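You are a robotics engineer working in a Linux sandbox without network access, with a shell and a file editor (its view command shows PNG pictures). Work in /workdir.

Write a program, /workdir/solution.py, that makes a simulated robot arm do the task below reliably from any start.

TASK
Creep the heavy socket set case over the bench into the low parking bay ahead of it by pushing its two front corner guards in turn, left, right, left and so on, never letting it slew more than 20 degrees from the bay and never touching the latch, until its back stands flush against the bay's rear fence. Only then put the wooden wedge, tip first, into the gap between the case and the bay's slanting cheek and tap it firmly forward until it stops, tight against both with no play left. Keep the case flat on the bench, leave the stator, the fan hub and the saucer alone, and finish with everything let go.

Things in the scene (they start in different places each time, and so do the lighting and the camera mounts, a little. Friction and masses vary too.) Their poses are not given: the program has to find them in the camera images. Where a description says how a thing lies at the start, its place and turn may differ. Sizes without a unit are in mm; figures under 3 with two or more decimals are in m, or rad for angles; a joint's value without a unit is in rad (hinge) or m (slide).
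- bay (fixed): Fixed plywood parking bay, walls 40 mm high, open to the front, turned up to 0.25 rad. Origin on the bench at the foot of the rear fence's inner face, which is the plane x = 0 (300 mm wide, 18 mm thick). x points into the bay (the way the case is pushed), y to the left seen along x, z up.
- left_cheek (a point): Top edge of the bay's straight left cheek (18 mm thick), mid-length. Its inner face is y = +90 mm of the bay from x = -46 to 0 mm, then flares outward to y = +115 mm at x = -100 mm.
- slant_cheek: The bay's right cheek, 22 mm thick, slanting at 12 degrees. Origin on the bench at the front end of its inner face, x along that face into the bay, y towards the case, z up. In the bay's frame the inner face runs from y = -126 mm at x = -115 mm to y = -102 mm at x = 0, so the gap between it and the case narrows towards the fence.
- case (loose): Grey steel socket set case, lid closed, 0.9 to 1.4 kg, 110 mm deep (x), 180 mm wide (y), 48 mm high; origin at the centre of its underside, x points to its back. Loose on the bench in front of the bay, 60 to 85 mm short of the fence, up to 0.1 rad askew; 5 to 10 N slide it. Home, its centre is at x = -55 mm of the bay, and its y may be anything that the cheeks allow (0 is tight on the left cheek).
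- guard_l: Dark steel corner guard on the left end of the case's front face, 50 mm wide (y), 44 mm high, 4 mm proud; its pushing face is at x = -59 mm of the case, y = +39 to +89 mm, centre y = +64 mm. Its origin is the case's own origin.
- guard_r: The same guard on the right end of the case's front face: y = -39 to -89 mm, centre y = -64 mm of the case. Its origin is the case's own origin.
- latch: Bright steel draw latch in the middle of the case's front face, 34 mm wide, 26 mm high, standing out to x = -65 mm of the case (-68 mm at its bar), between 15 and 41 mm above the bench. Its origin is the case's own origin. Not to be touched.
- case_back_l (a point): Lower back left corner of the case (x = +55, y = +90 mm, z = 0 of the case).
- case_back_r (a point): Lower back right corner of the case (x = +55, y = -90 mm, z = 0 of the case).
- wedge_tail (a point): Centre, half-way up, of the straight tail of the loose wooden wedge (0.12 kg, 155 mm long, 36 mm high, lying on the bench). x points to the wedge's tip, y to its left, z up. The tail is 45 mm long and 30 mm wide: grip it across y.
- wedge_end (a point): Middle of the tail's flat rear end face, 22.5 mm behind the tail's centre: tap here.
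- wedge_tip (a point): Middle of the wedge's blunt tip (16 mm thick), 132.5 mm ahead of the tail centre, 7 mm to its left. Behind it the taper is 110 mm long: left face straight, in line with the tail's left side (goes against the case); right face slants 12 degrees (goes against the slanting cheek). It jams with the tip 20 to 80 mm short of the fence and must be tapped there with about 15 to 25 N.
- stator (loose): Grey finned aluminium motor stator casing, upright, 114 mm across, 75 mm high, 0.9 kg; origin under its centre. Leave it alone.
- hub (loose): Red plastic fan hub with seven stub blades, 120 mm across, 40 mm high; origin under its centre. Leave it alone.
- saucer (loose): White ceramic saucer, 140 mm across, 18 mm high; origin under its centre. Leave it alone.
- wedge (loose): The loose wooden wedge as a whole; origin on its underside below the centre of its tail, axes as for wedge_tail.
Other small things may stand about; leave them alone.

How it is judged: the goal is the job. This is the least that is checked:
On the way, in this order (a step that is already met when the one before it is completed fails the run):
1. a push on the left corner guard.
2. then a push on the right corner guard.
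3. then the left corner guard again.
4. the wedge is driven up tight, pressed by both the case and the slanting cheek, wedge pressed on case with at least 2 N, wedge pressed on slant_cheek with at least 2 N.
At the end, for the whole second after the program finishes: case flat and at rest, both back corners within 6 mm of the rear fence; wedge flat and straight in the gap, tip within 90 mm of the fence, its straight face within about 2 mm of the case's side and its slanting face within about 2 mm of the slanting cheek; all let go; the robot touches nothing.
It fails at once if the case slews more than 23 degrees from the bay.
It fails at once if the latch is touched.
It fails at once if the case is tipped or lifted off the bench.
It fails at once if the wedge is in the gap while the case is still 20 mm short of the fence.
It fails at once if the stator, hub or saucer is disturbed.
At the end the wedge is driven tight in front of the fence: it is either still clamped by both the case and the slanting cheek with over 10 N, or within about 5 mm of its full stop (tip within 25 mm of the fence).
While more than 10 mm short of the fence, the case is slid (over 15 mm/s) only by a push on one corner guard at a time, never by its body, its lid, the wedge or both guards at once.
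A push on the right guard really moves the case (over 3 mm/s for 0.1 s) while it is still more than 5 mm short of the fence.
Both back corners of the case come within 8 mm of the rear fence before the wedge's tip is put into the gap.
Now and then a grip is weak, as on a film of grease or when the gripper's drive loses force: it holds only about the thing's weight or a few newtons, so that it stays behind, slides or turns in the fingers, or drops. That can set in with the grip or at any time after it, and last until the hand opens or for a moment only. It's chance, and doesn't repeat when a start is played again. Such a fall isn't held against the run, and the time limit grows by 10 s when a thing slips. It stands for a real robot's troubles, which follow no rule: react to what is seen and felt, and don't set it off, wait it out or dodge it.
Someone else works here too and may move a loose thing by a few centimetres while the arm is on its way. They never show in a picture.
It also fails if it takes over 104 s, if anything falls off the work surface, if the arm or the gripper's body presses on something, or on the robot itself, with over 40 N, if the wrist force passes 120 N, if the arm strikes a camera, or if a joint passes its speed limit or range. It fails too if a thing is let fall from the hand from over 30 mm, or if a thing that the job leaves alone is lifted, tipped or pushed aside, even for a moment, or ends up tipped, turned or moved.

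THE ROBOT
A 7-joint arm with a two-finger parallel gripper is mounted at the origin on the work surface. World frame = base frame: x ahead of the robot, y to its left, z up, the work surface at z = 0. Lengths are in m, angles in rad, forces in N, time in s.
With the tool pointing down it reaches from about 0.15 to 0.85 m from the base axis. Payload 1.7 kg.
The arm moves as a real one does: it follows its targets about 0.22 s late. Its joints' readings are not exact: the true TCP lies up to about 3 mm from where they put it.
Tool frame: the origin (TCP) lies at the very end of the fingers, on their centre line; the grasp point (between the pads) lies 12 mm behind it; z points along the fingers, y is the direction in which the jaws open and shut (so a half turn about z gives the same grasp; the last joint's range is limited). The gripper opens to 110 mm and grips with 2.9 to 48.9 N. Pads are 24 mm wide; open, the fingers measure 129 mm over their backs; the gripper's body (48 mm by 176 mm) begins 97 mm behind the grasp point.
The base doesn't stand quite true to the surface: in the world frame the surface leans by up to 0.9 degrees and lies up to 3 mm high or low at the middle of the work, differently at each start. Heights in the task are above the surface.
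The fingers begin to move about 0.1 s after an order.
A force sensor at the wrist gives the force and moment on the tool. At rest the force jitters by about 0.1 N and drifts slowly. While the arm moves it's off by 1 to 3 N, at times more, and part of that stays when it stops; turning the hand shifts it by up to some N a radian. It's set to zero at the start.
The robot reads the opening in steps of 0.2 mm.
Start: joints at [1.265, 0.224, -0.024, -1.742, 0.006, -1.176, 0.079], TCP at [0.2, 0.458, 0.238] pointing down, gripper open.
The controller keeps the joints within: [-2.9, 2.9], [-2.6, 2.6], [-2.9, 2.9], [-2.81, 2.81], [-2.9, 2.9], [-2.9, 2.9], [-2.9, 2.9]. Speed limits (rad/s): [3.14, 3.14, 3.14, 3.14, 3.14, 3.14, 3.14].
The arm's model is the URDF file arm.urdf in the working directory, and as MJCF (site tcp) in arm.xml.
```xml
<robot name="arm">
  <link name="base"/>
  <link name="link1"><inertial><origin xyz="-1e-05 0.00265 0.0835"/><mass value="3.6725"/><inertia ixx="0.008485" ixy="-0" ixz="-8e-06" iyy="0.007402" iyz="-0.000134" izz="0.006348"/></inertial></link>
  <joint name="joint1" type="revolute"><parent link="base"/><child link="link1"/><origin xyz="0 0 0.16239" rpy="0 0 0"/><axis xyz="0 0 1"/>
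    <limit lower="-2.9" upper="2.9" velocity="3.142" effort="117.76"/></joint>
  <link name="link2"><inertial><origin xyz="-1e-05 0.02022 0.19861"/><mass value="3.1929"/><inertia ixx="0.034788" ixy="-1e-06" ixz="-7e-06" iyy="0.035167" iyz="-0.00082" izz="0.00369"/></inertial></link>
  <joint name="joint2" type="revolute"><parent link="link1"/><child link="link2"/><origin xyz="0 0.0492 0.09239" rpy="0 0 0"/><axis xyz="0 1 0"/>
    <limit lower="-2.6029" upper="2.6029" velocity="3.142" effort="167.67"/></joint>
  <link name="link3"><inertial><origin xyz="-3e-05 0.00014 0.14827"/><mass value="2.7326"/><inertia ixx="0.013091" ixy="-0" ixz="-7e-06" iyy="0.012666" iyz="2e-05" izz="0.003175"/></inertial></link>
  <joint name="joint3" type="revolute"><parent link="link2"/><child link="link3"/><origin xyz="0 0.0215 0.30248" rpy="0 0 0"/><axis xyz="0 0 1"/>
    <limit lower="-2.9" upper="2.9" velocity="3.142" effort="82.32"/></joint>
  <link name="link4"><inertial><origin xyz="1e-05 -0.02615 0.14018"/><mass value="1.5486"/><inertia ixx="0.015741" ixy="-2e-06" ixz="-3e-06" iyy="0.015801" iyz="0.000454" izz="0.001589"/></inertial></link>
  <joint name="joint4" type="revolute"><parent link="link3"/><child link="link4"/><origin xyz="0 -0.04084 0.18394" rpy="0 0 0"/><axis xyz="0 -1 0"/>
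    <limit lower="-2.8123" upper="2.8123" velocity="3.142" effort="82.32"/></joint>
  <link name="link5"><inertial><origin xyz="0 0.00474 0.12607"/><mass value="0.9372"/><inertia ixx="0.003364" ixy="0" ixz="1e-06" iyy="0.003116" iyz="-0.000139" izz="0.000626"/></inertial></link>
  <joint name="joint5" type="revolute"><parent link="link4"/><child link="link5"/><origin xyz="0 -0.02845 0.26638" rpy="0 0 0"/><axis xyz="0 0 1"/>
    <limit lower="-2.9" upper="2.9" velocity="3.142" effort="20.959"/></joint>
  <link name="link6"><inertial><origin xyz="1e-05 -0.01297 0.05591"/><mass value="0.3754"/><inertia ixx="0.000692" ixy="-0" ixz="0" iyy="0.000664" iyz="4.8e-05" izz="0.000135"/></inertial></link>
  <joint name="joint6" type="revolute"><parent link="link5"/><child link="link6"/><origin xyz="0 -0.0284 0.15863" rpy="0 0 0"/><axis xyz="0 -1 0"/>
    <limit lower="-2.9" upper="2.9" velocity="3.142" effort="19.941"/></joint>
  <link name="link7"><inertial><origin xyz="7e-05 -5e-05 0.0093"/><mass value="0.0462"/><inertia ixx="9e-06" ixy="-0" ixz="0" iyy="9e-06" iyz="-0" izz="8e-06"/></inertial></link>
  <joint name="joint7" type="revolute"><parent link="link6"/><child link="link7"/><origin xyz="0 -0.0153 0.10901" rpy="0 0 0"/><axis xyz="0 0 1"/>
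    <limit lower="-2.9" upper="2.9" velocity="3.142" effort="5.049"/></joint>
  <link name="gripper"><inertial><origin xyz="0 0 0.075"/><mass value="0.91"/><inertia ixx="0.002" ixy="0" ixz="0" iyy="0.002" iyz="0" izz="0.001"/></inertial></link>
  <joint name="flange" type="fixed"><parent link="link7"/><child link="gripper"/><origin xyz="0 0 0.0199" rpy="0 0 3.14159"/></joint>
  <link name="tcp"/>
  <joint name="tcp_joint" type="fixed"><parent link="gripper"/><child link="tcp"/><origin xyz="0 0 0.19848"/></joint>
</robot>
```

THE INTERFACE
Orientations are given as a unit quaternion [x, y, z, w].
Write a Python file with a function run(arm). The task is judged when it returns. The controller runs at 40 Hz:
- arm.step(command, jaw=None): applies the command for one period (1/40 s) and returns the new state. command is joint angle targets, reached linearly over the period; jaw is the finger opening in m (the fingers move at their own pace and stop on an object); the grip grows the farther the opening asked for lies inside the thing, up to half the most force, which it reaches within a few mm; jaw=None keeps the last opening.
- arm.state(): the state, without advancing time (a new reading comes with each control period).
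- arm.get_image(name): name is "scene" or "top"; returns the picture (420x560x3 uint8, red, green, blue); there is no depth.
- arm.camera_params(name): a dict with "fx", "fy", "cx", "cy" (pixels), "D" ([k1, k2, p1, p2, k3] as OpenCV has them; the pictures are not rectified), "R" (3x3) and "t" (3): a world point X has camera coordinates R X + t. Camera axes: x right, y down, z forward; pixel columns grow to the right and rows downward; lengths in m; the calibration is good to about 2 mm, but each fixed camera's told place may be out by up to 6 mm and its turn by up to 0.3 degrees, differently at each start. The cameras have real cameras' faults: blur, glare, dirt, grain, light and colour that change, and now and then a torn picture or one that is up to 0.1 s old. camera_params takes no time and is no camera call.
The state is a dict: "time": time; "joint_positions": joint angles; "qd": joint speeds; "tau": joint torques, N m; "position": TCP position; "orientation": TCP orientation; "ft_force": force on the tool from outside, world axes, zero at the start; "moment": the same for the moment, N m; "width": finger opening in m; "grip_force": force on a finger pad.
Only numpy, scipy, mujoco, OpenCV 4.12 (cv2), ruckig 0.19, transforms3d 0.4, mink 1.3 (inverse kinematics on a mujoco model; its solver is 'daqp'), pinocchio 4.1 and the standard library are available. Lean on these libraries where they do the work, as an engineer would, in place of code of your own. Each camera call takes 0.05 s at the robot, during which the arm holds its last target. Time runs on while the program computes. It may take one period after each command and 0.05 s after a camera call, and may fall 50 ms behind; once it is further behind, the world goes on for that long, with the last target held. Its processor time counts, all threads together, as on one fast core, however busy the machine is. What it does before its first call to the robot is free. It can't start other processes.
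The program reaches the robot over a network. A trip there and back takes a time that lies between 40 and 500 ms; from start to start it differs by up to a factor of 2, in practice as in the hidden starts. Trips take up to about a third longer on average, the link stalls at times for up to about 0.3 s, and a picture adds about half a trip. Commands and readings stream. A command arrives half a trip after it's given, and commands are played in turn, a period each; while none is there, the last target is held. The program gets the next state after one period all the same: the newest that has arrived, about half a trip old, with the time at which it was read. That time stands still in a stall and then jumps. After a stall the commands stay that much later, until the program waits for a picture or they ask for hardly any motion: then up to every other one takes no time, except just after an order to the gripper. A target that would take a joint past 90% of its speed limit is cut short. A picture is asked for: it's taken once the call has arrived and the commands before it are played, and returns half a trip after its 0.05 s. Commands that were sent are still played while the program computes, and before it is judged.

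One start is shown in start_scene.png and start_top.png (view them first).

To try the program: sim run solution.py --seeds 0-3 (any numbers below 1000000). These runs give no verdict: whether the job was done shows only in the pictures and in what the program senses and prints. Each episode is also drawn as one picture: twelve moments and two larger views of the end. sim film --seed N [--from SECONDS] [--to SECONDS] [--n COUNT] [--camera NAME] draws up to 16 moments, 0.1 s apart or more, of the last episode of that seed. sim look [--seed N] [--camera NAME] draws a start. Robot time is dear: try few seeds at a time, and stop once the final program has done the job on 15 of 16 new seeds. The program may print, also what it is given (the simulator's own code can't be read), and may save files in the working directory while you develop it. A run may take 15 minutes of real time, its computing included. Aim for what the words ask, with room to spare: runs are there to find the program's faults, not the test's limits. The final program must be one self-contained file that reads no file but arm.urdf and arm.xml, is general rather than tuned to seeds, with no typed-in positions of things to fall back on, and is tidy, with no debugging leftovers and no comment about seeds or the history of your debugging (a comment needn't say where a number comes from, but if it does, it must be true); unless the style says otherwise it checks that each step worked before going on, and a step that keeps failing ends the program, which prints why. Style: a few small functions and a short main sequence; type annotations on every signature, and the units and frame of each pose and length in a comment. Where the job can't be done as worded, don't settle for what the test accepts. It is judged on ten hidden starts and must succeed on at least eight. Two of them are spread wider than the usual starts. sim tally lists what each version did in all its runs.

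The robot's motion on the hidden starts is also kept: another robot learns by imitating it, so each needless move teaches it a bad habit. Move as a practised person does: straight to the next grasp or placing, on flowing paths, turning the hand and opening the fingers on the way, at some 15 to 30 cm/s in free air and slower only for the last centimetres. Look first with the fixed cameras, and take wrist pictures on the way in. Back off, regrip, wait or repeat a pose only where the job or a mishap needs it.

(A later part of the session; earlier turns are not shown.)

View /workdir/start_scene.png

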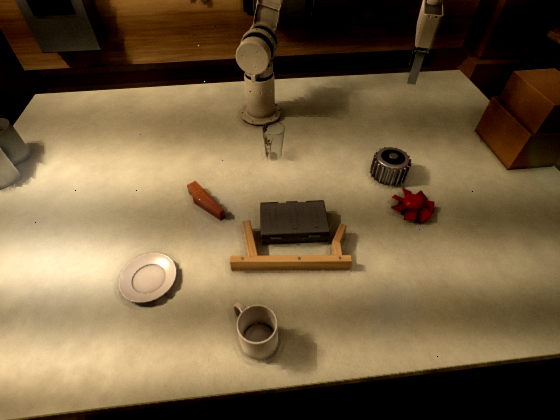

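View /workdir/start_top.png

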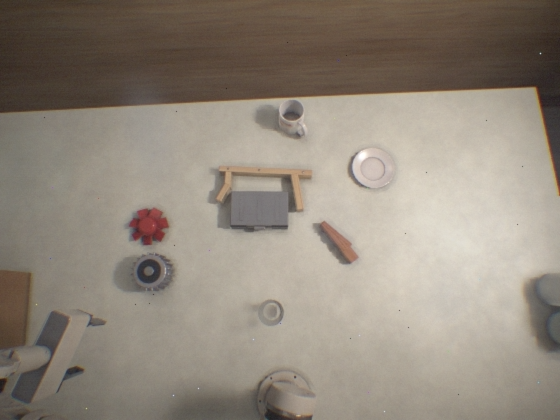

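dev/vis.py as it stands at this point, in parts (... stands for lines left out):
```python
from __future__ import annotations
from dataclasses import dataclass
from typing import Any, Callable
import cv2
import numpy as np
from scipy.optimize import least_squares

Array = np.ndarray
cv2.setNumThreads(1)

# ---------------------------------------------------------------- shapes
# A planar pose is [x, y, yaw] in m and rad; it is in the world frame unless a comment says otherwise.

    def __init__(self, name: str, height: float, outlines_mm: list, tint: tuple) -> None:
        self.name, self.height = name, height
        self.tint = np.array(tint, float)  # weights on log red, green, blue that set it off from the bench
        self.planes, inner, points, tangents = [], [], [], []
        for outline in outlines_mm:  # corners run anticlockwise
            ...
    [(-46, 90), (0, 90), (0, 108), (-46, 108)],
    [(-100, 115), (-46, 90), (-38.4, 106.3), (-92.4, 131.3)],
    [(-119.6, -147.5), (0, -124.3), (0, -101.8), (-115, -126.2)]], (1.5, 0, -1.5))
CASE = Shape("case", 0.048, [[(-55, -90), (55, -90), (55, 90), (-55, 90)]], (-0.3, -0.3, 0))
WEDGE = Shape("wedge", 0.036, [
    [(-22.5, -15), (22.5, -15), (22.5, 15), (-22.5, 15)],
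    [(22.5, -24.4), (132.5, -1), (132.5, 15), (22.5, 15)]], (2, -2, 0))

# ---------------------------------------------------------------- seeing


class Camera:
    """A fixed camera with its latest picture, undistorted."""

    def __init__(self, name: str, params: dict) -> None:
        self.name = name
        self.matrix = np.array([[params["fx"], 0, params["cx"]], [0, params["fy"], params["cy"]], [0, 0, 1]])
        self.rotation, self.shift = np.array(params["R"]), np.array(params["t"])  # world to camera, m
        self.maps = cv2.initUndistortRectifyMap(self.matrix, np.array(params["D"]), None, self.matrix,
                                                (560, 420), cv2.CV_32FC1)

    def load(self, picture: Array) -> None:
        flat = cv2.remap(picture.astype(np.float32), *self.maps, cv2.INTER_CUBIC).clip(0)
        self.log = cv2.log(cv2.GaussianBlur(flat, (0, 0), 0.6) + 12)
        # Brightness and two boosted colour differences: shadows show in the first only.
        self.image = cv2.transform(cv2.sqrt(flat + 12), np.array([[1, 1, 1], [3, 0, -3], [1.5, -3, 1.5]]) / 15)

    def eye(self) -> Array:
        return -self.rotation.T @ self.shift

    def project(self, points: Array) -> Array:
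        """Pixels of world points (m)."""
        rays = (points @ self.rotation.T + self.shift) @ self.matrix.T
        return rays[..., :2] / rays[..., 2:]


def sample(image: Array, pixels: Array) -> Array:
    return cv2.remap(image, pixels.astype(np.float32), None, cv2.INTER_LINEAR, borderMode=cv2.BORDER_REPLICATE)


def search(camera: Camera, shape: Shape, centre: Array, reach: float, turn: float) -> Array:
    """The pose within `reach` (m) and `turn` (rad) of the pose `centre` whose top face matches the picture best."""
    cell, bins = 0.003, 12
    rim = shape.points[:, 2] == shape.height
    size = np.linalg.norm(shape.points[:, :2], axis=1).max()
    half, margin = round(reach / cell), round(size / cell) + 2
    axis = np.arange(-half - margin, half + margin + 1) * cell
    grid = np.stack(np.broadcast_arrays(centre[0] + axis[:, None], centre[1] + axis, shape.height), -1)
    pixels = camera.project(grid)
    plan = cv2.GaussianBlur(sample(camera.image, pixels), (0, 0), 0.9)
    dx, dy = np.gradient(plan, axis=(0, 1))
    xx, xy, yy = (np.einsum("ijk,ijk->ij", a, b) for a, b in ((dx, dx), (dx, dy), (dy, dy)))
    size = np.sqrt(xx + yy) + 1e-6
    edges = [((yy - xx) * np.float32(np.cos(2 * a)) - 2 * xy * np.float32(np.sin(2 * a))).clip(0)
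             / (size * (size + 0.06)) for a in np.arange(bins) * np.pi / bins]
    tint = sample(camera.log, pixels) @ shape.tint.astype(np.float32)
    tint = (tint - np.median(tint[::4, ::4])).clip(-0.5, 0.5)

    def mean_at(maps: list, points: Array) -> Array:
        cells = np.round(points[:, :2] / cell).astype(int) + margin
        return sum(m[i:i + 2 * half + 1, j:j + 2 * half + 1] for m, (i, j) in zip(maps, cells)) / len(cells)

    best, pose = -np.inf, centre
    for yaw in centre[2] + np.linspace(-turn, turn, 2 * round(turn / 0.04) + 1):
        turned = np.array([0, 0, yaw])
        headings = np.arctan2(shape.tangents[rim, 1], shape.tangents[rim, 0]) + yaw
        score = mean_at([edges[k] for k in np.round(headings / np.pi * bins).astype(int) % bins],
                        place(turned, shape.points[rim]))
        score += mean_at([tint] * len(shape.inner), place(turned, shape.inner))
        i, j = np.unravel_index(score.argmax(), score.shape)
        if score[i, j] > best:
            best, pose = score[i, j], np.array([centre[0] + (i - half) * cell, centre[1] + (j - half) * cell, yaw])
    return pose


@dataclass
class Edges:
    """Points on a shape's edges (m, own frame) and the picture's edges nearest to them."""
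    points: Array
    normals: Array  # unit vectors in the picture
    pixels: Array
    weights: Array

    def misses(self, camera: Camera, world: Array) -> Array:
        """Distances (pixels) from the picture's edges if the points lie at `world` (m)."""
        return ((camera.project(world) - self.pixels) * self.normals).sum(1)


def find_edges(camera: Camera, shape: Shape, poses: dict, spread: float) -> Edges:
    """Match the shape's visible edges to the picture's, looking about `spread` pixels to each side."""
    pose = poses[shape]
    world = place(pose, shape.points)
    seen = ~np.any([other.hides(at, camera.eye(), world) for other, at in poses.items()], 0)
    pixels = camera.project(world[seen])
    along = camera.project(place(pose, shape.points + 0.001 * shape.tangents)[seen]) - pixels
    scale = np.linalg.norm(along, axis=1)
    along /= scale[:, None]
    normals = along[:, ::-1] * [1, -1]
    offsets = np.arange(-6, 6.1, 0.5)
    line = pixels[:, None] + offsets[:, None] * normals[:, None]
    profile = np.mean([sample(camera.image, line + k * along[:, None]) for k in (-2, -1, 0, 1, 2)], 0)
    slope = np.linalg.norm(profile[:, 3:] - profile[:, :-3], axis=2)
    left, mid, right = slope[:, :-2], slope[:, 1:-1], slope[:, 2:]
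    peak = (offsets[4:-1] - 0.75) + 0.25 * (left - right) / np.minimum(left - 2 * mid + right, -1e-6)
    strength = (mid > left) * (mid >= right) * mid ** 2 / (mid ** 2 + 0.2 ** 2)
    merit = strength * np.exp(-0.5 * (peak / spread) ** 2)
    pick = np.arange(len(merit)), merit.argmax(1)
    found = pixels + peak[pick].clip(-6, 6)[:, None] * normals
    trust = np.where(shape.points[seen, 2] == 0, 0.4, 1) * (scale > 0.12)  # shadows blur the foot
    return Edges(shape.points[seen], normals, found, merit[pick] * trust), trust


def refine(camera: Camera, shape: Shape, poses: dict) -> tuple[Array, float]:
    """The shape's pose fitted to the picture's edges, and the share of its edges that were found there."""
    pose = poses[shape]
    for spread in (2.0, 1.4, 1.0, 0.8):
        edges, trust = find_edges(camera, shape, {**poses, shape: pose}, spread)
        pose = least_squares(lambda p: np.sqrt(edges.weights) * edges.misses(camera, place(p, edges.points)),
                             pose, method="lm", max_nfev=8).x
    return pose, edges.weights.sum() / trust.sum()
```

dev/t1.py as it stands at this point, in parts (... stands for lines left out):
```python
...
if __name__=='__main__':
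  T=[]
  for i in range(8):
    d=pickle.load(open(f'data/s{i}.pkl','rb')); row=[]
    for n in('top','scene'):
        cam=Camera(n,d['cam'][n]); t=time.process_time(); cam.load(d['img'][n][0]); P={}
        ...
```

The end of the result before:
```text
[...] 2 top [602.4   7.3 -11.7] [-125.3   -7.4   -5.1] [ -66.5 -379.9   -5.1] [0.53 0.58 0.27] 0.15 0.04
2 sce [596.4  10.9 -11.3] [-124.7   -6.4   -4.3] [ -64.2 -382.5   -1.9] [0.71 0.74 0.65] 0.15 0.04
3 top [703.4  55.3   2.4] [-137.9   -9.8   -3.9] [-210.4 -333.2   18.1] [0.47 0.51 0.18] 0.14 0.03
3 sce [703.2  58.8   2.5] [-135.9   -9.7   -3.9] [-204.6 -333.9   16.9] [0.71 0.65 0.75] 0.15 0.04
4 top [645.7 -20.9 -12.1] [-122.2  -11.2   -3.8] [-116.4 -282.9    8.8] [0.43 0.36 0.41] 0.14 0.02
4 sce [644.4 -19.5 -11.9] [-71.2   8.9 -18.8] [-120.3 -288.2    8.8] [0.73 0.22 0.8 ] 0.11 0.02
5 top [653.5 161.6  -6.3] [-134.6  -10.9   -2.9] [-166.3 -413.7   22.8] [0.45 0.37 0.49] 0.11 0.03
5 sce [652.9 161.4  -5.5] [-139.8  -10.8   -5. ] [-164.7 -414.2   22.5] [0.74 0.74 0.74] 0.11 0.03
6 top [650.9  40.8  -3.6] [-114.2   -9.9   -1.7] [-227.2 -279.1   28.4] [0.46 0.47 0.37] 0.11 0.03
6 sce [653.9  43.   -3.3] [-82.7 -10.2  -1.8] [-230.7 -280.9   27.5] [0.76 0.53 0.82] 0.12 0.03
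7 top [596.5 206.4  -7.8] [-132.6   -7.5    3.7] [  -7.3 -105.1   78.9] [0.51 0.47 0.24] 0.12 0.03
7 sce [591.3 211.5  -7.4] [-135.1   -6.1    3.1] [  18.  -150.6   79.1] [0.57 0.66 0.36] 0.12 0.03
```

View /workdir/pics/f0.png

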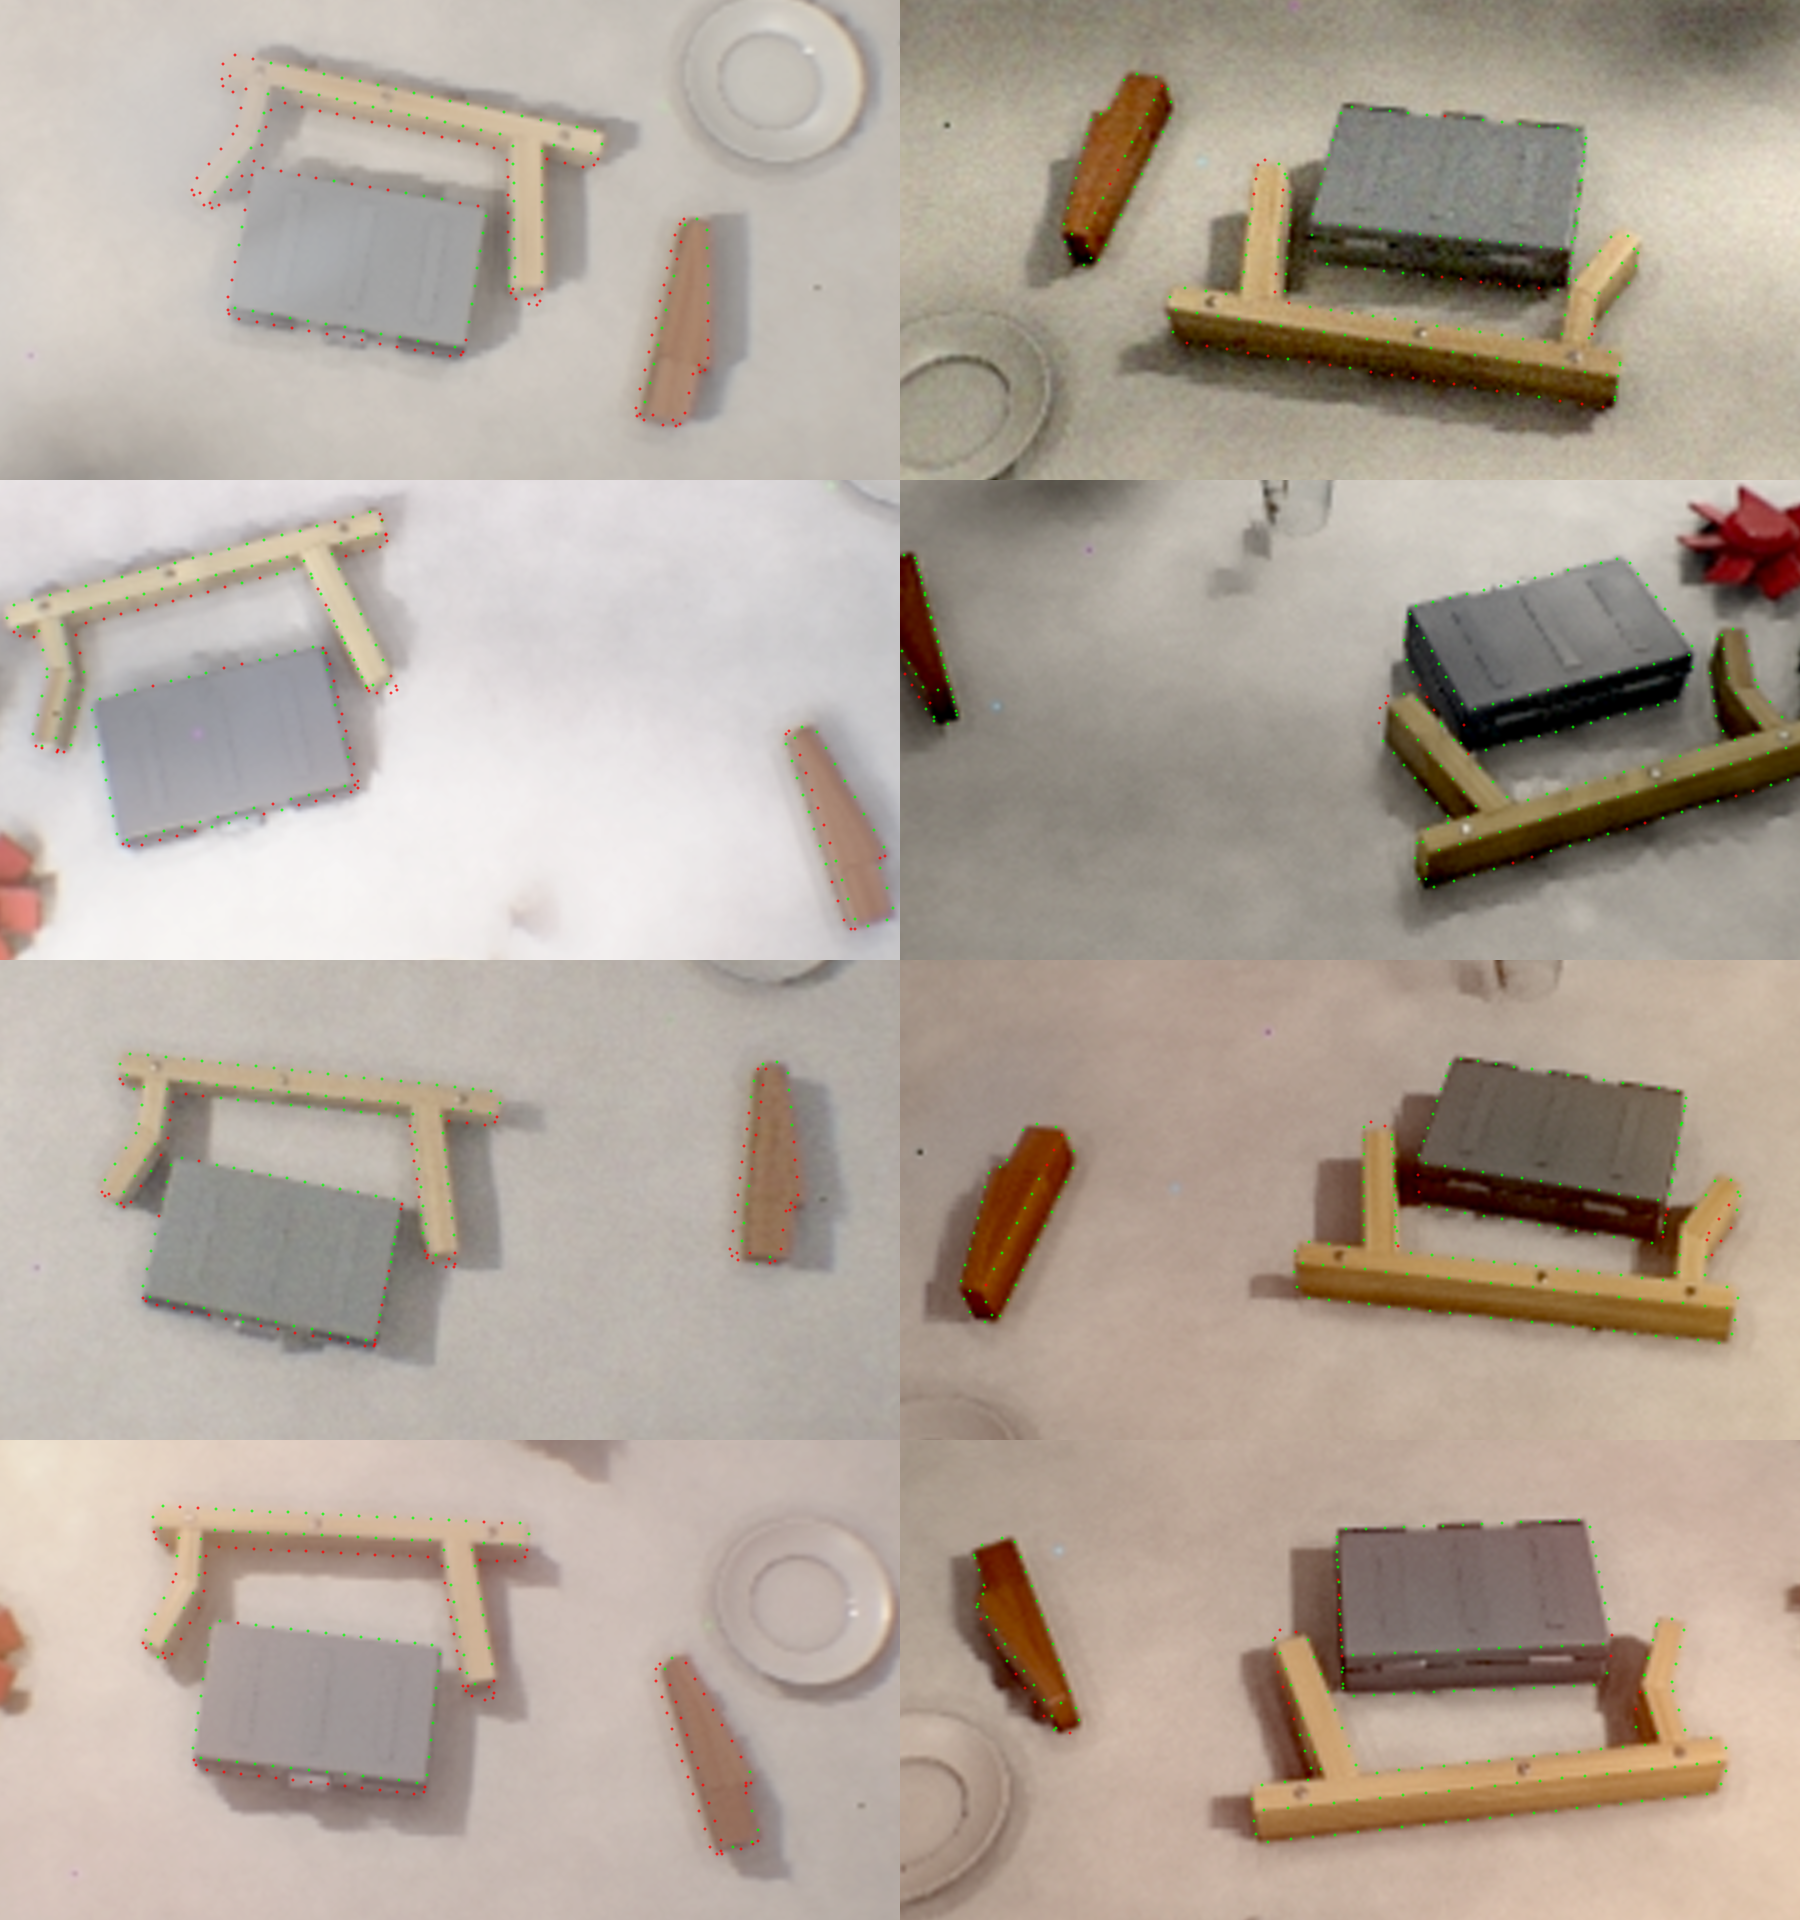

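```bash
cd /workdir; python - <<'E'
s=open('dev/vis.py').read()
i=s.index('# ---------------------------------------------------------------- seeing')
s=s[:i].replace('from scipy.optimize import least_squares','from scipy.optimize import least_squares\nfrom scipy.spatial.transform import Rotation')+'''# ---------------------------------------------------------------- seeing

Poses = dict[Shape, Array]


class Camera:
    """A fixed camera with its latest picture, undistorted."""

    def __init__(self, name: str, params: dict) -> None:
        self.name = name
        self.matrix = np.array([[params["fx"], 0, params["cx"]], [0, params["fy"], params["cy"]], [0, 0, 1]])
        self.rotation, self.shift = np.array(params["R"]), np.array(params["t"])  # world to camera, m
        self.maps = cv2.initUndistortRectifyMap(self.matrix, np.array(params["D"]), None, self.matrix,
                                                (560, 420), cv2.CV_32FC1)

    def load(self, picture: Array) -> None:
        self.colour = cv2.remap(picture.astype(np.float32), *self.maps, cv2.INTER_CUBIC).clip(0) + 12
        # Brightness and two boosted colour differences, scaled so that 1 per pixel stands out from the grain.
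        image = cv2.transform(cv2.sqrt(self.colour), np.array([[1, 1, 1], [3, 0, -3], [1.5, -3, 1.5]]))
        grain = np.median(np.linalg.norm(image[100:320:4, 122:442:4] - image[100:320:4, 120:440:4], axis=2))
        self.image = image / np.float32(0.6 + 0.8 * grain)

    def moved(self, twist: Array, pivot: Array) -> Camera:
        """This view with the world turned by twist[:3] (rad) about `pivot` and shifted by twist[3:] (m)."""
        view, turn = copy(self), cv2.Rodrigues(twist[:3])[0]
        view.rotation = self.rotation @ turn
        view.shift = self.shift + self.rotation @ (pivot - turn @ pivot + twist[3:])
        return view

    def eye(self) -> Array:
        """The camera's place (m, world)."""
        return -self.rotation.T @ self.shift

    def project(self, points: Array) -> Array:
        """Pixels of world points (m)."""
        rays = (points @ self.rotation.T + self.shift) @ self.matrix.T
        return rays[..., :2] / rays[..., 2:]


def sample(image: Array, pixels: Array) -> Array:
    return cv2.remap(image, pixels.astype(np.float32), None, cv2.INTER_LINEAR, borderMode=cv2.BORDER_REPLICATE)


def match(camera: Camera, shape: Shape, centre: Array, cells: int, yaws: Array) -> Array:
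    """Scores [yaw, x, y] for the shape standing up to `cells` grid cells from `centre` (m, world)."""
    margin = round((np.linalg.norm(shape.points[:, :2], axis=1).max() + 2 * shape.height) / CELL)
    axis = np.arange(-cells - margin, cells + margin + 1) * CELL
    pixels = camera.project(np.stack(np.broadcast_arrays(centre[0] + axis[:, None], centre[1] + axis, shape.height), -1))
    dx, dy = np.gradient(cv2.GaussianBlur(sample(camera.image, pixels), (0, 0), 0.8), axis=(0, 1))
    xx, xy, yy = (np.einsum("ijk,ijk->ij", a, b) for a, b in ((dx, dx), (dx, dy), (dy, dy)))
    size = np.sqrt(xx + yy) + 1e-6
    edges = [((yy - xx) * cos(k * pi / 6) - 2 * xy * sin(k * pi / 6)).clip(0) / (size * (size + 0.7)) for k in range(12)]
    tint = cv2.log(sample(camera.colour, pixels)) @ shape.tint
    tint = (tint - np.median(tint[::4, ::4])).clip(-0.3, 0.3)
    eye, scores = camera.eye(), []

    def on_plan(points: Array) -> Array:
        return (eye + (points - eye) * (eye[2] - shape.height) / (eye[2] - points[:, 2:]))[:, :2]

    def mean_at(maps: list, points: Array) -> Array:
        corners = (np.round((points[:, :2] - centre[:2]) / CELL).astype(int) + margin).clip(0, 2 * margin)
        return sum(m[i:i + 2 * cells + 1, j:j + 2 * cells + 1] for m, (i, j) in zip(maps, corners)) / len(corners)

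    for yaw in yaws:
        pose = np.array([centre[0], centre[1], yaw])
        seen = ~shape.hides(pose, eye, place(pose, shape.points))
        points = on_plan(place(pose, shape.points[seen]))
        along = on_plan(place(pose, (shape.points + 0.001 * shape.tangents)[seen])) - points
        bins = np.round(np.arctan2(along[:, 1], along[:, 0]) * 12 / pi).astype(int) % 12
        scores.append(mean_at([edges[k] for k in bins], points)
                      + mean_at([tint] * len(shape.inner), place(pose, shape.inner)))
    return np.array(scores)


def search(cameras: list[Camera], shape: Shape, centre: Array, reach: float, turn: float) -> Array:
    """The best matching pose within `reach` (m) and `turn` (rad) of the pose `centre`."""
    cells, yaws = round(reach / CELL), centre[2] + np.linspace(-turn, turn, 2 * round(turn / 0.05) + 1)
    scores = sum(match(camera, shape, centre, cells, yaws) for camera in cameras)
    k, i, j = np.unravel_index(scores.argmax(), scores.shape)
    return np.array([centre[0] + (i - cells) * CELL, centre[1] + (j - cells) * CELL, yaws[k]])


class Edges:
    """A shape's visible edges, matched to the picture's edges within about `spread` pixels."""

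    def __init__(self, camera: Camera, shape: Shape, poses: Poses, spread: float) -> None:
        world = place(poses[shape], shape.points)
        seen = ~np.any([other.hides(pose, camera.eye(), world) for other, pose in poses.items()], 0)
        self.points = shape.points[seen]  # m, in the shape's frame
        pixels = camera.project(world[seen])
        along = camera.project(place(poses[shape], self.points + 0.001 * shape.tangents[seen])) - pixels
        scale = np.linalg.norm(along, axis=1)
        along /= scale[:, None]
        self.normals = along[:, ::-1] * [1, -1]
        offsets = np.arange(-6, 6.1, 0.5)
        line = pixels[:, None] + offsets[:, None] * self.normals[:, None]
        profile = np.mean([sample(camera.image, line + k * along[:, None]) for k in (-2, -1, 0, 1, 2)], 0)
        slope = np.linalg.norm(profile[:, 3:] - profile[:, :-3], axis=2)
        left, mid, right = slope[:, :-2], slope[:, 1:-1], slope[:, 2:]
        peak = offsets[4:-1] - 0.75 + 0.25 * (left - right) / np.minimum(left - 2 * mid + right, -1e-6)
        merit = (mid > left) * (mid >= right) * mid ** 2 / (mid ** 2 + 1) * np.exp(-0.5 * (peak / spread) ** 2)
        best = np.arange(len(merit)), merit.argmax(1)
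        self.pixels = pixels + peak[best].clip(-6, 6)[:, None] * self.normals
        trust = np.where(self.points[:, 2] == 0, 0.4, 1) * (scale > 0.12)  # shadows blur the foot
        self.weights = merit[best] * trust
        self.share = self.weights.sum() / trust.sum()  # 0 to 1: how much of the outline was found

    def misses(self, camera: Camera, pose: Array) -> Array:
        """Weighted distances (pixels) from the picture's edges with the shape at `pose`."""
        return np.sqrt(self.weights) * ((camera.project(place(pose, self.points)) - self.pixels) * self.normals).sum(1)


def refine(camera: Camera, shape: Shape, pose: Array, others: Poses) -> tuple[Array, float]:
    """`pose` fitted to the picture's edges, and the share of the outline found there."""
    for spread in (2.0, 1.4, 1.0, 0.8):
        edges = Edges(camera, shape, {**others, shape: pose}, spread)
        pose = least_squares(lambda p: edges.misses(camera, p), pose, method="lm", max_nfev=8).x
    return pose, edges.share


def align(cameras: list[Camera], views: list[Poses]) -> tuple[list[Camera], Poses]:
    """Correct the cameras so that they agree on the poses each has seen, with the bench as z = 0."""
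    shapes = list(views[0])
    edges = [[Edges(camera, shape, view, 0.8) for shape in shapes] for camera, view in zip(cameras, views)]
    pivot = np.r_[views[0][BAY][:2], 0]

    def unpack(v: Array) -> tuple[list[Camera], Array]:
        """v holds the bench's and both mounts' errors, in standard deviations, and then the poses."""
        bench = np.r_[0.007 * v[:2], 0, 0, 0, 0.002 * v[2]]
        return ([camera.moved(0.002 * mount, camera.eye()).moved(bench, pivot)
                 for camera, mount in zip(cameras, v[3:15].reshape(2, 6) * [1, 1, 1, 1.5, 1.5, 1.5])],
                v[15:].reshape(-1, 3))

    def misses(v: Array) -> Array:
        moved, poses = unpack(v)
        return np.concatenate([v[:15]] + [edge.misses(camera, pose) for camera, row in zip(moved, edges)
                                          for edge, pose in zip(row, poses)])

    start = np.r_[np.zeros(15), np.ravel(list(views[0].values()))]
    moved, poses = unpack(least_squares(misses, start, method="lm", ftol=1e-3).x)
    return moved, dict(zip(shapes, poses))
'''
s=s.replace('from dataclasses import dataclass','from copy import copy\nfrom math import cos, pi, sin').replace('np.array(tint, float)','np.array(tint, np.float32)').replace('cv2.setNumThreads(1)','cv2.setNumThreads(1)\nCELL = 0.003  # m, grid of the coarse picture search')
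s=s.replace('(-0.3, -0.3, 0)','(-0.1, -0.1, 0)')
open('dev/vis.py','w').write(s)
E
cat > dev/t1.py <<'E'
import sys,pickle,time; sys.path.insert(0,'dev')
from vis import *
np.set_printoptions(suppress=True,linewidth=200)
f=lambda p:np.round(p*[1e3,1e3,57.3],1)
R={}
for i in range(8):
  d=pickle.load(open(f'data/s{i}.pkl','rb'))
  for k in range(3):
    cams=[Camera(n,d['cam'][n]) for n in('top','scene')]; t=time.process_time(); V=[];Q=[]
    for c in cams:
        c.load(d['img'][c.name][k]); P={}
        P[BAY],q=refine(c,BAY,search([c],BAY,np.array([.62,0.05,0]),.27,.45),{});Q.append(q)
        P[CASE],q=refine(c,CASE,search([c],CASE,compose(P[BAY],[-.13,0,0]),.06,.3),P);Q.append(q)
        P[WEDGE],q=refine(c,WEDGE,search([c],WEDGE,np.array([.45,-.25,0]),.22,1.0),P);Q.append(q)
        V.append(P)
    t1=time.process_time()
    cams,P=align(cams,V)
    print(i,f(P[BAY]),f(relative(P[BAY],P[CASE])),f(P[WEDGE]),np.round(Q,2),'dis',*[f(V[0][s]-V[1][s]) for s in P],'%.2f %.2f'%(t1-t,time.process_time()-t1))
    for c in cams:
      for s in P:
        e=Edges(c,s,P,1.2); m=e.misses(c,P[s])/np.sqrt(e.weights+1e-9)
        for p,mm,w in zip(e.points,m,e.weights):
            R.setdefault((c.name,s.name,*np.round(p*1e3).astype(int).tolist()),[]).append((mm,w))
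import os
if os.environ.get('RES'):
 for k,v in R.items():
  v=np.array(v)
  if k[0]=='scene' and len(v)>9: print(k,'%.2f w%.2f'%(np.average(v[:,0],weights=v[:,1]+1e-9),v[:,1].mean()),end='; ')
E
RES=1 OMP_NUM_THREADS=1 python dev/t1.py
```

```text
0 [644.3 -76.9 -13.9] [-121.2   -5.9    2.8] [ 422.7 -286.5  -15.4] [0.77 0.6  0.6  0.81 0.79 0.86] dis [13.   0.7 -0.4] [11.1  1.1  1.1] [11.3  1.6  1.5] 1.90 0.05
0 [638.8 -76.2 -13.4] [-104.    -4.6    1.4] [ 416.9 -286.7  -15. ] [0.77 0.74 0.6  0.83 0.5  0.89] dis [13.2  0.6 -0.4] [-34.1   8.9  -1.7] [11.   2.   1.4] 0.45 0.07
0 [644.6 -76.9 -14. ] [-120.4   -5.6    2.5] [ 423.  -286.5  -15.4] [0.77 0.74 0.6  0.82 0.78 0.87] dis [13.1  0.6 -0.4] [13.9  0.2 -0.8] [11.   1.9  1.1] 0.50 0.05
1 [583.7 230.5  12.9] [-132.3  -10.2   -1. ] [ 326.4 -289.2   13.3] [0.89 0.73 0.8  0.9  0.84 0.93] dis [-10.1   9.   -0.3] [-7.3  9.8  0.1] [-9.9  8.3  0.3] 0.54 0.05
1 [583.7 230.5  12.9] [-132.3  -10.2   -1. ] [ 326.4 -289.2   13.3] [0.89 0.73 0.8  0.89 0.84 0.92] dis [-10.1   9.   -0.3] [-7.3  9.8  0.1] [-9.6  8.4  0.2] 0.43 0.05
1 [583.7 230.5  12.9] [-132.3  -10.3   -1.1] [ 326.3 -289.3   13.4] [0.89 0.73 0.83 0.89 0.84 0.92] dis [-10.1   9.   -0.3] [-7.2 10.   0.2] [-9.6  8.5  0.2] 0.42 0.04
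2 [597.4   9.3 -11.6] [-125.2   -6.7   -4.7] [ 454.9 -355.9  -13.5] [0.82 0.86 0.61 0.85 0.87 0.69] dis [ 6.2 -3.3 -0.4] [ 5.3 -3.6 -1.1] [-0.4 -5.9 -0.4] 0.39 0.04
2 [596.7   9.6 -11.6] [-125.    -6.8   -4.7] [ 455.  -355.8  -12.6] [0.82 0.77 0.6  0.86 0.87 0.52] dis [ 6.  -3.5 -0.5] [ 5.2 -3.5 -0.8] [-4.1 -5.  -3.1] 0.40 0.04
2 [596.4   9.7 -11.6] [-125.    -6.7   -4.7] [ 454.8 -355.7  -12.3] [0.82 0.86 0.59 0.86 0.87 0.53] dis [ 6.1 -3.3 -0.4] [ 5.3 -3.5 -1.1] [-3.9 -4.8 -3.5] 0.41 0.04
3 [702.1  57.7   2.4] [-137.1  -11.4   -3.9] [ 508.5 -286.6   19.4] [0.81 0.81 0.7  0.89 0.89 0.86] dis [ 0.1 -3.5 -0.3] [-1.9 -0.8 -0.2] [-5.5 -4.9 -0.1] 0.39 0.04
3 [702.1  57.6   2.4] [-137.1  -11.3   -3.9] [ 508.6 -286.8   19.5] [0.81 0.81 0.71 0.89 0.88 0.87] dis [ 0.1 -3.3 -0.2] [-1.9 -0.8 -0.3] [-4.9 -4.9  0. ] 0.47 0.06
3 [702.1  57.7   2.4] [-137.1  -11.4   -3.8] [ 509.  -286.5   19.4] [0.81 0.81 0.67 0.89 0.88 0.86] dis [-0.  -3.5 -0.3] [-2.  -0.8 -0.2] [-5.4 -5.   0. ] 0.51 0.07
4 [647.2 -20.  -12. ] [-127.1   -9.6   -3.6] [ 472.3 -275.6   -2.9] [0.8  0.72 0.6  0.88 0.84 0.94] dis [ 1.3 -1.2 -0.3] [ 0.4 -3.3 -0.8] [ 5.   3.6 -0.3] 0.62 0.04
4 [647.1 -19.9 -12. ] [-127.1   -9.7   -3.6] [ 472.2 -275.6   -2.9] [0.79 0.71 0.6  0.88 0.84 0.94] dis [ 1.1 -1.1 -0.2] [ 0.4 -3.3 -0.8] [ 4.9  3.9 -0.4] 0.40 0.05
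4 [647.2 -19.9 -12. ] [-127.2  -10.    -4. ] [ 472.5 -275.4   -2.9] [0.79 0.7  0.6  0.88 0.83 0.95] dis [ 1.2 -1.1 -0.2] [ 1.  -3.1  0.1] [ 4.9  3.8 -0.3] 0.36 0.05
5 [653.5 162.1  -6. ] [-141.3  -10.5   -5. ] [ 444.4 -233.8   16.8] [0.82 0.63 0.85 0.86 0.83 0.84] dis [ 0.6  0.1 -0.8] [-1.9  2.8 -1. ] [-6.8  3.4 -0.5] 0.46 0.04
5 [653.6 162.   -6. ] [-141.3  -10.7   -5.1] [ 444.4 -233.6   16.6] [0.82 0.63 0.85 0.86 0.82 0.84] dis [ 0.5  0.2 -0.8] [-1.8  2.9 -1. ] [-6.8  3.1 -0.1] 0.37 0.05
5 [653.6 161.9  -6.1] [-141.3  -10.8   -5.1] [ 444.5 -233.7   16.8] [0.82 0.64 0.85 0.85 0.84 0.83] dis [ 0.5  0.1 -0.8] [-1.8  3.1 -0.9] [-6.7  3.3 -0.4] 0.47 0.05
6 [652.5  41.9  -3.5] [-117.6   -9.4   -2. ] [ 408.1 -223.9   24.3] [0.82 0.66 0.55 0.91 0.84 0.9 ] dis [-3.  -2.2 -0.3] [-4.7 -2.  -1.2] [-1.1 -0.6  0.4] 0.48 0.05
6 [653.   41.9  -3.5] [-117.2   -9.4   -2.6] [ 408.3 -223.9   24.3] [0.82 0.64 0.53 0.9  0.85 0.89] dis [-3.  -2.2 -0.3] [-3.5 -2.2 -1.7] [-1.5 -0.5  0. ] 0.44 0.04
6 [652.4  41.9  -3.4] [-118.2   -9.4   -1.7] [ 407.6 -224.    24.2] [0.82 0.68 0.54 0.9  0.85 0.89] dis [-3.  -2.1 -0.3] [-5.8 -2.  -0.6] [-0.3 -0.4  0.5] 0.44 0.04
7 [594.8 208.8  -7.6] [-133.7   -6.8    3.4] [ 444.3 -307.7   -5.3] [0.82 0.79 0.51 0.8  0.83 0.58] dis [ 4.7 -4.9 -0.3] [ 7.7 -6.1  0.3] [-0.3 -2.6 -1.9] 0.40 0.04
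7 [595.2 208.7  -7.6] [-133.7   -6.9    3.4] [ 444.7 -307.4   -6.5] [0.82 0.79 0.59 0.8  0.83 0.6 ] dis [ 4.6 -4.9 -0.3] [ 7.7 -6.1  0.3] [-0.4 -2.9 -1.1] 0.40 0.05
7 [595.2 208.6  -7.7] [-133.6   -6.9    3.4] [ 444.8 -307.4   -6.5] [0.82 0.79 0.57 0.8  0.82 0.6 ] dis [ 4.5 -4.8 -0.2] [ 7.7 -6.1  0.3] [-0.9 -3.2 -0.8] 0.40 0.03
('scene', 'bay', 9, -170, 40) -0.01 w0.94; ('scene', 'bay', 18, -163, 0) 0.03 w0.38; ('scene', 'bay', 18, -149, 0) 0.10 w0.38; ('scene', 'bay', 18, -134, 0) 0.14 w0.37; ('scene', 'bay', 18, -120, 0) -0.10 w0.35; ('scene', 'bay', 18, -106, 0) -0.02 w0.36; ('scene', 'bay', 18, -91, 0) -0.02 w0.34; ('scene', 'bay', 18, -77, 0) 0.05 w0.36; ('scene', 'bay', 18, -63, 0) -0.03 w0.36; ('scene', 'bay', 18, -49, 0) -0.05 w0.37; ('scene', 'bay', 18, -34, 0) -0.00 w0.36; ('scene', 'bay', 18, -20, 0) 0.03 w0.34; ('scene', 'bay', 18, -6, 0) 0.22 w0.34; ('scene', 'bay', 18, 9, 0) 0.12 w0.35; ('scene', 'bay', 18, 23, 0) 0.13 w0.36; ('scene', 'bay', 18, 37, 0) 0.04 w0.37; ('scene', 'bay', 18, 51, 0) 0.06 w0.36; ('scene', 'bay', 18, 66, 0) 0.06 w0.35; ('scene', 'bay', 18, 80, 0) 0.03 w0.36; ('scene', 'bay', 18, 94, 0) -0.02 w0.36; ('scene', 'bay', 18, 109, 0) 0.01 w0.35; ('scene', 'bay', 18, 123, 0) 0.02 w0.38; ('scene', 'bay', 18, -163, 40) -0.01 w0.96; ('scene', 'bay', 18, -149, 40) -0.02 w0.97; ('scene', 'bay', 18, -134, 40) -0.03 w0.96; ('scene', 'bay', 18, -120, 40) -0.02 w0.97; ('scene', 'bay', 18, -106, 40) -0.01 w0.97; ('scene', 'bay', 18, -91, 40) 0.01 w0.96; ('scene', 'bay', 18, -77, 40) 0.03 w0.94; ('scene', 'bay', 18, -63, 40) -0.04 w0.91; ('scene', 'bay', 18, -49, 40) -0.07 w0.92; ('scene', 'bay', 18, -34, 40) -0.02 w0.94; ('scene', 'bay', 18, -20, 40) -0.14 w0.93; ('scene', 'bay', 18, -6, 40) 0.05 w0.94; ('scene', 'bay', 18, 9, 40) 0.10 w0.93; ('scene', 'bay', 18, 23, 40) -0.05 w0.93; ('scene', 'bay', 18, 37, 40) 0.01 w0.93; ('scene', 'bay', 18, 51, 40) -0.07 w0.92; ('scene', 'bay', 18, 66, 40) -0.02 w0.93; ('scene', 'bay', 18, 80, 40) -0.09 w0.92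; ('scene', 'bay', 18, 94, 40) -0.08 w0.88; ('scene', 'bay', 18, 109, 40) -0.02 w0.90; ('scene', 'bay', 18, 123, 40) -0.06 w0.93; ('scene', 'bay', 18, -170, 12) 0.10 w0.95; ('scene', 'bay', 18, -170, 28) 0.11 w0.96; ('scene', 'bay', 9, 130, 40) 0.07 w0.94; ('scene', 'bay', 18, 130, 12) -0.09 w0.97; ('scene', 'bay', 18, 130, 28) -0.08 w0.97; ('scene', 'bay', 0, 123, 40) 0.02 w0.93; ('scene', 'bay', 0, 80, 40) 0.18 w0.92; ('scene', 'bay', 0, 66, 40) 0.12 w0.92; ('scene', 'bay', 0, 51, 40) 0.14 w0.91; ('scene', 'bay', 0, 37, 40) 0.07 w0.91; ('scene', 'bay', 0, 23, 40) 0.10 w0.91; ('scene', 'bay', 0, 9, 40) 0.13 w0.92; ('scene', 'bay', 0, -6, 40) 0.02 w0.90; ('scene', 'bay', 0, -20, 40) -0.02 w0.93; ('scene', 'bay', 0, -34, 40) 0.04 w0.93; ('scene', 'bay', 0, -49, 40) 0.12 w0.92; ('scene', 'bay', 0, -63, 40) 0.14 w0.92; ('scene', 'bay', 0, -77, 40) 0.15 w0.90; ('scene', 'bay', 0, -91, 40) 0.23 w0.86; ('scene', 'bay', 0, -134, 40) 0.25 w0.94; ('scene', 'bay', 0, -149, 40) 0.23 w0.94; ('scene', 'bay', 0, -163, 40) 0.06 w0.93; ('scene', 'bay', -38, 90, 40) -0.06 w0.98; ('scene', 'bay', -23, 90, 40) -0.05 w0.97; ('scene', 'bay', -8, 90, 40) -0.10 w0.97; ('scene', 'bay', -8, 108, 40) 0.17 w0.91; ('scene', 'bay', -23, 108, 40) 0.14 w0.94; ('scene', 'bay', -38, 108, 40) 0.08 w0.87; ('scene', 'bay', -93, 112, 40) 0.03 w0.90; ('scene', 'bay', -80, 106, 40) 0.01 w0.92; ('scene', 'bay', -66, 99, 40) -0.02 w0.94; ('scene', 'bay', -53, 93, 40) 0.11 w0.93; ('scene', 'bay', -72, 122, 0) -0.23 w0.34; ('scene', 'bay', -86, 128, 0) -0.01 w0.33; ('scene', 'bay', -45, 109, 40) 0.15 w0.85; ('scene', 'bay', -59, 116, 40) -0.10 w0.91; ('scene', 'bay', -72, 122, 40) -0.15 w0.89; ('scene', 'bay', -86, 128, 40) 0.10 w0.89; ('scene', 'bay', -96, 123, 40) 0.15 w0.90; ('scene', 'bay', -92, 131, 12) 0.17 w0.96; ('scene', 'bay', -92, 131, 28) 0.10 w0.93; ('scene', 'bay', -113, -146, 40) 0.76 w0.61; ('scene', 'bay', -100, -144, 40) 0.46 w0.77; ('scene', 'bay', -86, -141, 40) 0.38 w0.81; ('scene', 'bay',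 -73, -138, 40) 0.29 w0.91; ('scene', 'bay', -60, -136, 40) 0.21 w0.94; ('scene', 'bay', -47, -133, 40) 0.17 w0.95; ('scene', 'bay', -33, -131, 40) 0.07 w0.96; ('scene', 'bay', -20, -128, 40) -0.01 w0.97; ('scene', 'bay', -7, -126, 40) -0.11 w0.96; ('scene', 'bay', -7, -103, 40) -0.14 w0.86; ('scene', 'bay', -22, -106, 40) -0.13 w0.87; ('scene', 'bay', -36, -109, 40) 0.18 w0.89; ('scene', 'bay', -50, -112, 40) 0.22 w0.94; ('scene', 'bay', -65, -116, 40) 0.19 w0.92; ('scene', 'bay', -79, -119, 40) 0.16 w0.92; ('scene', 'bay', -93, -122, 40) 0.01 w0.89; ('scene', 'bay', -108, -125, 40) 0.17 w0.91; ('scene', 'bay', -116, -132, 40) -0.53 w0.79; ('scene', 'bay', -118, -142, 40) -1.41 w0.32; ('scene', 'case', -48, -90, 48) -0.15 w0.89; ('scene', 'case', -34, -90, 48) 0.02 w0.90; ('scene', 'case', -21, -90, 48) 0.01 w0.89; ('scene', 'case', -7, -90, 48) 0.08 w0.89; ('scene', 'case', 7, -90, 48) -0.27 w0.87; ('scene', 'case', 21, -90, 48) -0.33 w0.86; ('scene', 'case', 34, -90, 48) -0.29 w0.87; ('scene', 'case', 48, -90, 48) -0.33 w0.85; ('scene', 'case', 55, -83, 0) -0.18 w0.36; ('scene', 'case', 55, -69, 0) -0.19 w0.37; ('scene', 'case', 55, -55, 0) -0.19 w0.37; ('scene', 'case', 55, -42, 0) -0.03 w0.37; ('scene', 'case', 55, -28, 0) -0.01 w0.37; ('scene', 'case', 55, -14, 0) -0.07 w0.36; ('scene', 'case', 55, 0, 0) -0.07 w0.36; ('scene', 'case', 55, 14, 0) -0.14 w0.34; ('scene', 'case', 55, 28, 0) -0.18 w0.34; ('scene', 'case', 55, 42, 0) -0.13 w0.33; ('scene', 'case', 55, 55, 0) -0.10 w0.34; ('scene', 'case', 55, 69, 0) -0.12 w0.35; ('scene', 'case', 55, 83, 0) -0.28 w0.36; ('scene', 'case', 55, -83, 48) 0.13 w0.91; ('scene', 'case', 55, -69, 48) 0.12 w0.90; ('scene', 'case', 55, -55, 48) 0.27 w0.91; ('scene', 'case', 55, -42, 48) 0.19 w0.90; ('scene', 'case', 55, -28, 48) 0.21 w0.93; ('scene', 'case', 55, -14, 48) 0.10 w0.92; ('scene', 'case', 55, 0, 48) 0.08 w0.94; ('scene', 'case', 55, 14, 48) 0.08 w0.93; ('scene', 'case', 55, 28, 48) 0.22 w0.91; ('scene', 'case', 55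, 42, 48) 0.24 w0.91; ('scene', 'case', 55, 55, 48) 0.22 w0.92; ('scene', 'case', 55, 69, 48) 0.24 w0.92; ('scene', 'case', 55, 83, 48) 0.20 w0.91; ('scene', 'case', 55, -90, 14) -0.09 w0.88; ('scene', 'case', 55, -90, 34) 0.10 w0.80; ('scene', 'case', 48, 90, 48) -0.17 w0.90; ('scene', 'case', 34, 90, 48) 0.03 w0.90; ('scene', 'case', 21, 90, 48) 0.08 w0.91; ('scene', 'case', 7, 90, 48) -0.01 w0.90; ('scene', 'case', -7, 90, 48) 0.06 w0.94; ('scene', 'case', -21, 90, 48) 0.06 w0.94; ('scene', 'case', -34, 90, 48) -0.03 w0.96; ('scene', 'case', -48, 90, 48) -0.26 w0.93; ('scene', 'case', 55, 90, 14) -0.24 w0.86; ('scene', 'case', 55, 90, 34) -0.07 w0.85; ('scene', 'case', -55, 83, 48) 0.21 w0.90; ('scene', 'case', -55, 69, 48) 0.28 w0.92; ('scene', 'case', -55, 55, 48) 0.20 w0.91; ('scene', 'case', -55, 42, 48) 0.26 w0.89; ('scene', 'case', -55, 28, 48) -0.48 w0.83; ('scene', 'case', -55, 14, 48) 0.25 w0.83; ('scene', 'case', -55, 0, 48) 0.19 w0.84; ('scene', 'case', -55, -14, 48) 0.25 w0.79; ('scene', 'case', -55, -28, 48) -0.49 w0.81; ('scene', 'case', -55, -42, 48) 0.28 w0.83; ('scene', 'case', -55, -55, 48) 0.31 w0.86; ('scene', 'case', -55, -69, 48) 0.32 w0.78; ('scene', 'case', -55, -83, 48) 0.21 w0.86; ('scene', 'wedge', -15, -15, 36) -0.13 w0.94; ('scene', 'wedge', 0, -15, 36) -0.19 w0.96; ('scene', 'wedge', 15, -15, 36) -0.00 w0.96; ('scene', 'wedge', 15, 15, 0) -0.14 w0.39; ('scene', 'wedge', 0, 15, 0) -0.14 w0.39; ('scene', 'wedge', -15, 15, 0) -0.22 w0.38; ('scene', 'wedge', 15, 15, 36) 0.01 w0.89; ('scene', 'wedge', 0, 15, 36) -0.06 w0.85; ('scene', 'wedge', -15, 15, 36) 0.02 w0.71; ('scene', 'wedge', -22, 8, 36) -0.17 w0.90; ('scene', 'wedge', -22, -8, 36) -0.17 w0.90; ('scene', 'wedge', -22, 15, 11) -0.13 w0.97; ('scene', 'wedge', -22, 15, 25) -0.16 w0.97; ('scene', 'wedge', 29, -23, 36) 0.10 w0.95; ('scene', 'wedge', 43, -20, 36) -0.00 w0.89; ('scene', 'wedge', 57, -17, 36) 0.04 w0.95; ('scene', 'wedge', 71, -14, 36) 0.05 w0.94; ('scene', 'wedge', 84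, -11, 36) 0.14 w0.90; ('scene', 'wedge', 98, -8, 36) 0.14 w0.89; ('scene', 'wedge', 112, -5, 36) 0.13 w0.88; ('scene', 'wedge', 126, -2, 36) 0.17 w0.89; ('scene', 'wedge', 132, 7, 0) -0.13 w0.39; ('scene', 'wedge', 132, 7, 36) 0.03 w0.91; ('scene', 'wedge', 132, -1, 11) -0.26 w0.84; ('scene', 'wedge', 132, -1, 25) -0.04 w0.76; ('scene', 'wedge', 126, 15, 0) -0.23 w0.37; ('scene', 'wedge', 112, 15, 0) -0.23 w0.38; ('scene', 'wedge', 98, 15, 0) -0.25 w0.38; ('scene', 'wedge', 84, 15, 0) -0.24 w0.38; ('scene', 'wedge', 71, 15, 0) -0.21 w0.39; ('scene', 'wedge', 57, 15, 0) -0.17 w0.39; ('scene', 'wedge', 43, 15, 0) -0.17 w0.39; ('scene', 'wedge', 29, 15, 0) -0.18 w0.39; ('scene', 'wedge', 126, 15, 36) -0.14 w0.87; ('scene', 'wedge', 112, 15, 36) -0.11 w0.89; ('scene', 'wedge', 98, 15, 36) -0.16 w0.88; ('scene', 'wedge', 84, 15, 36) -0.11 w0.87; ('scene', 'wedge', 71, 15, 36) -0.12 w0.88; ('scene', 'wedge', 57, 15, 36) -0.14 w0.90; ('scene', 'wedge', 43, 15, 36) -0.12 w0.92; ('scene', 'wedge', 29, 15, 36) -0.13 w0.92; ('scene', 'wedge', 132, 15, 11) 0.23 w0.89; ('scene', 'wedge', 132, 15, 25) -0.14 w0.90; ('scene', 'wedge', 22, -18, 36) 0.20 w0.84; ('scene', 'bay', -38, 90, 0) -0.04 w0.37; ('scene', 'bay', -93, 112, 0) -0.33 w0.38; ('scene', 'bay', -80, 106, 0) -0.21 w0.39; ('scene', 'bay', -66, 99, 0) 0.04 w0.31; ('scene', 'bay', -53, 93, 0) -0.07 w0.32; ('scene', 'bay', -100, 115, 12) 0.14 w0.92; ('scene', 'bay', -100, 115, 28) -0.02 w0.95; ('scene', 'bay', -113, -146, 0) 0.11 w0.32; ('scene', 'bay', -100, -144, 0) -0.18 w0.29; ('scene', 'bay', -86, -141, 0) 0.15 w0.29; ('scene', 'bay', -73, -138, 0) 0.22 w0.28; ('scene', 'bay', -60, -136, 0) 0.36 w0.32; ('scene', 'bay', -47, -133, 0) 0.36 w0.34; ('scene', 'bay', -33, -131, 0) 0.19 w0.35; ('scene', 'bay', -120, -148, 12) 0.32 w0.76; ('scene', 'bay', -120, -148, 28) -0.08 w0.80; ('scene', 'case', -48, -90, 0) -0.11 w0.33; ('scene', 'case', -34, -90, 0) 0.05 w0.31; ('scene', 'case', -21, -90, 0) 0.24 w0.25; ('scene', 'case',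 -7, -90, 0) 0.29 w0.25; ('scene', 'case', 7, -90, 0) 0.60 w0.27; ('scene', 'case', 21, -90, 0) -0.20 w0.32; ('scene', 'case', -55, -90, 14) -0.21 w0.94; ('scene', 'case', -55, -90, 34) 0.11 w0.97; ('scene', 'wedge', 29, -23, 0) 0.80 w0.28; ('scene', 'wedge', 43, -20, 0) -0.09 w0.32; ('scene', 'wedge', 57, -17, 0) 0.03 w0.37; ('scene', 'wedge', 71, -14, 0) 0.15 w0.36; ('scene', 'wedge', 84, -11, 0) 0.29 w0.32; ('scene', 'wedge', 98, -8, 0) 0.33 w0.33; ('scene', 'wedge', 112, -5, 0) -0.08 w0.33; ('scene', 'wedge', 126, -2, 0) -0.22 w0.38; ('scene', 'wedge', 22, -24, 11) 0.15 w0.73; ('scene', 'wedge', 22, -24, 25) 0.15 w0.95;
```

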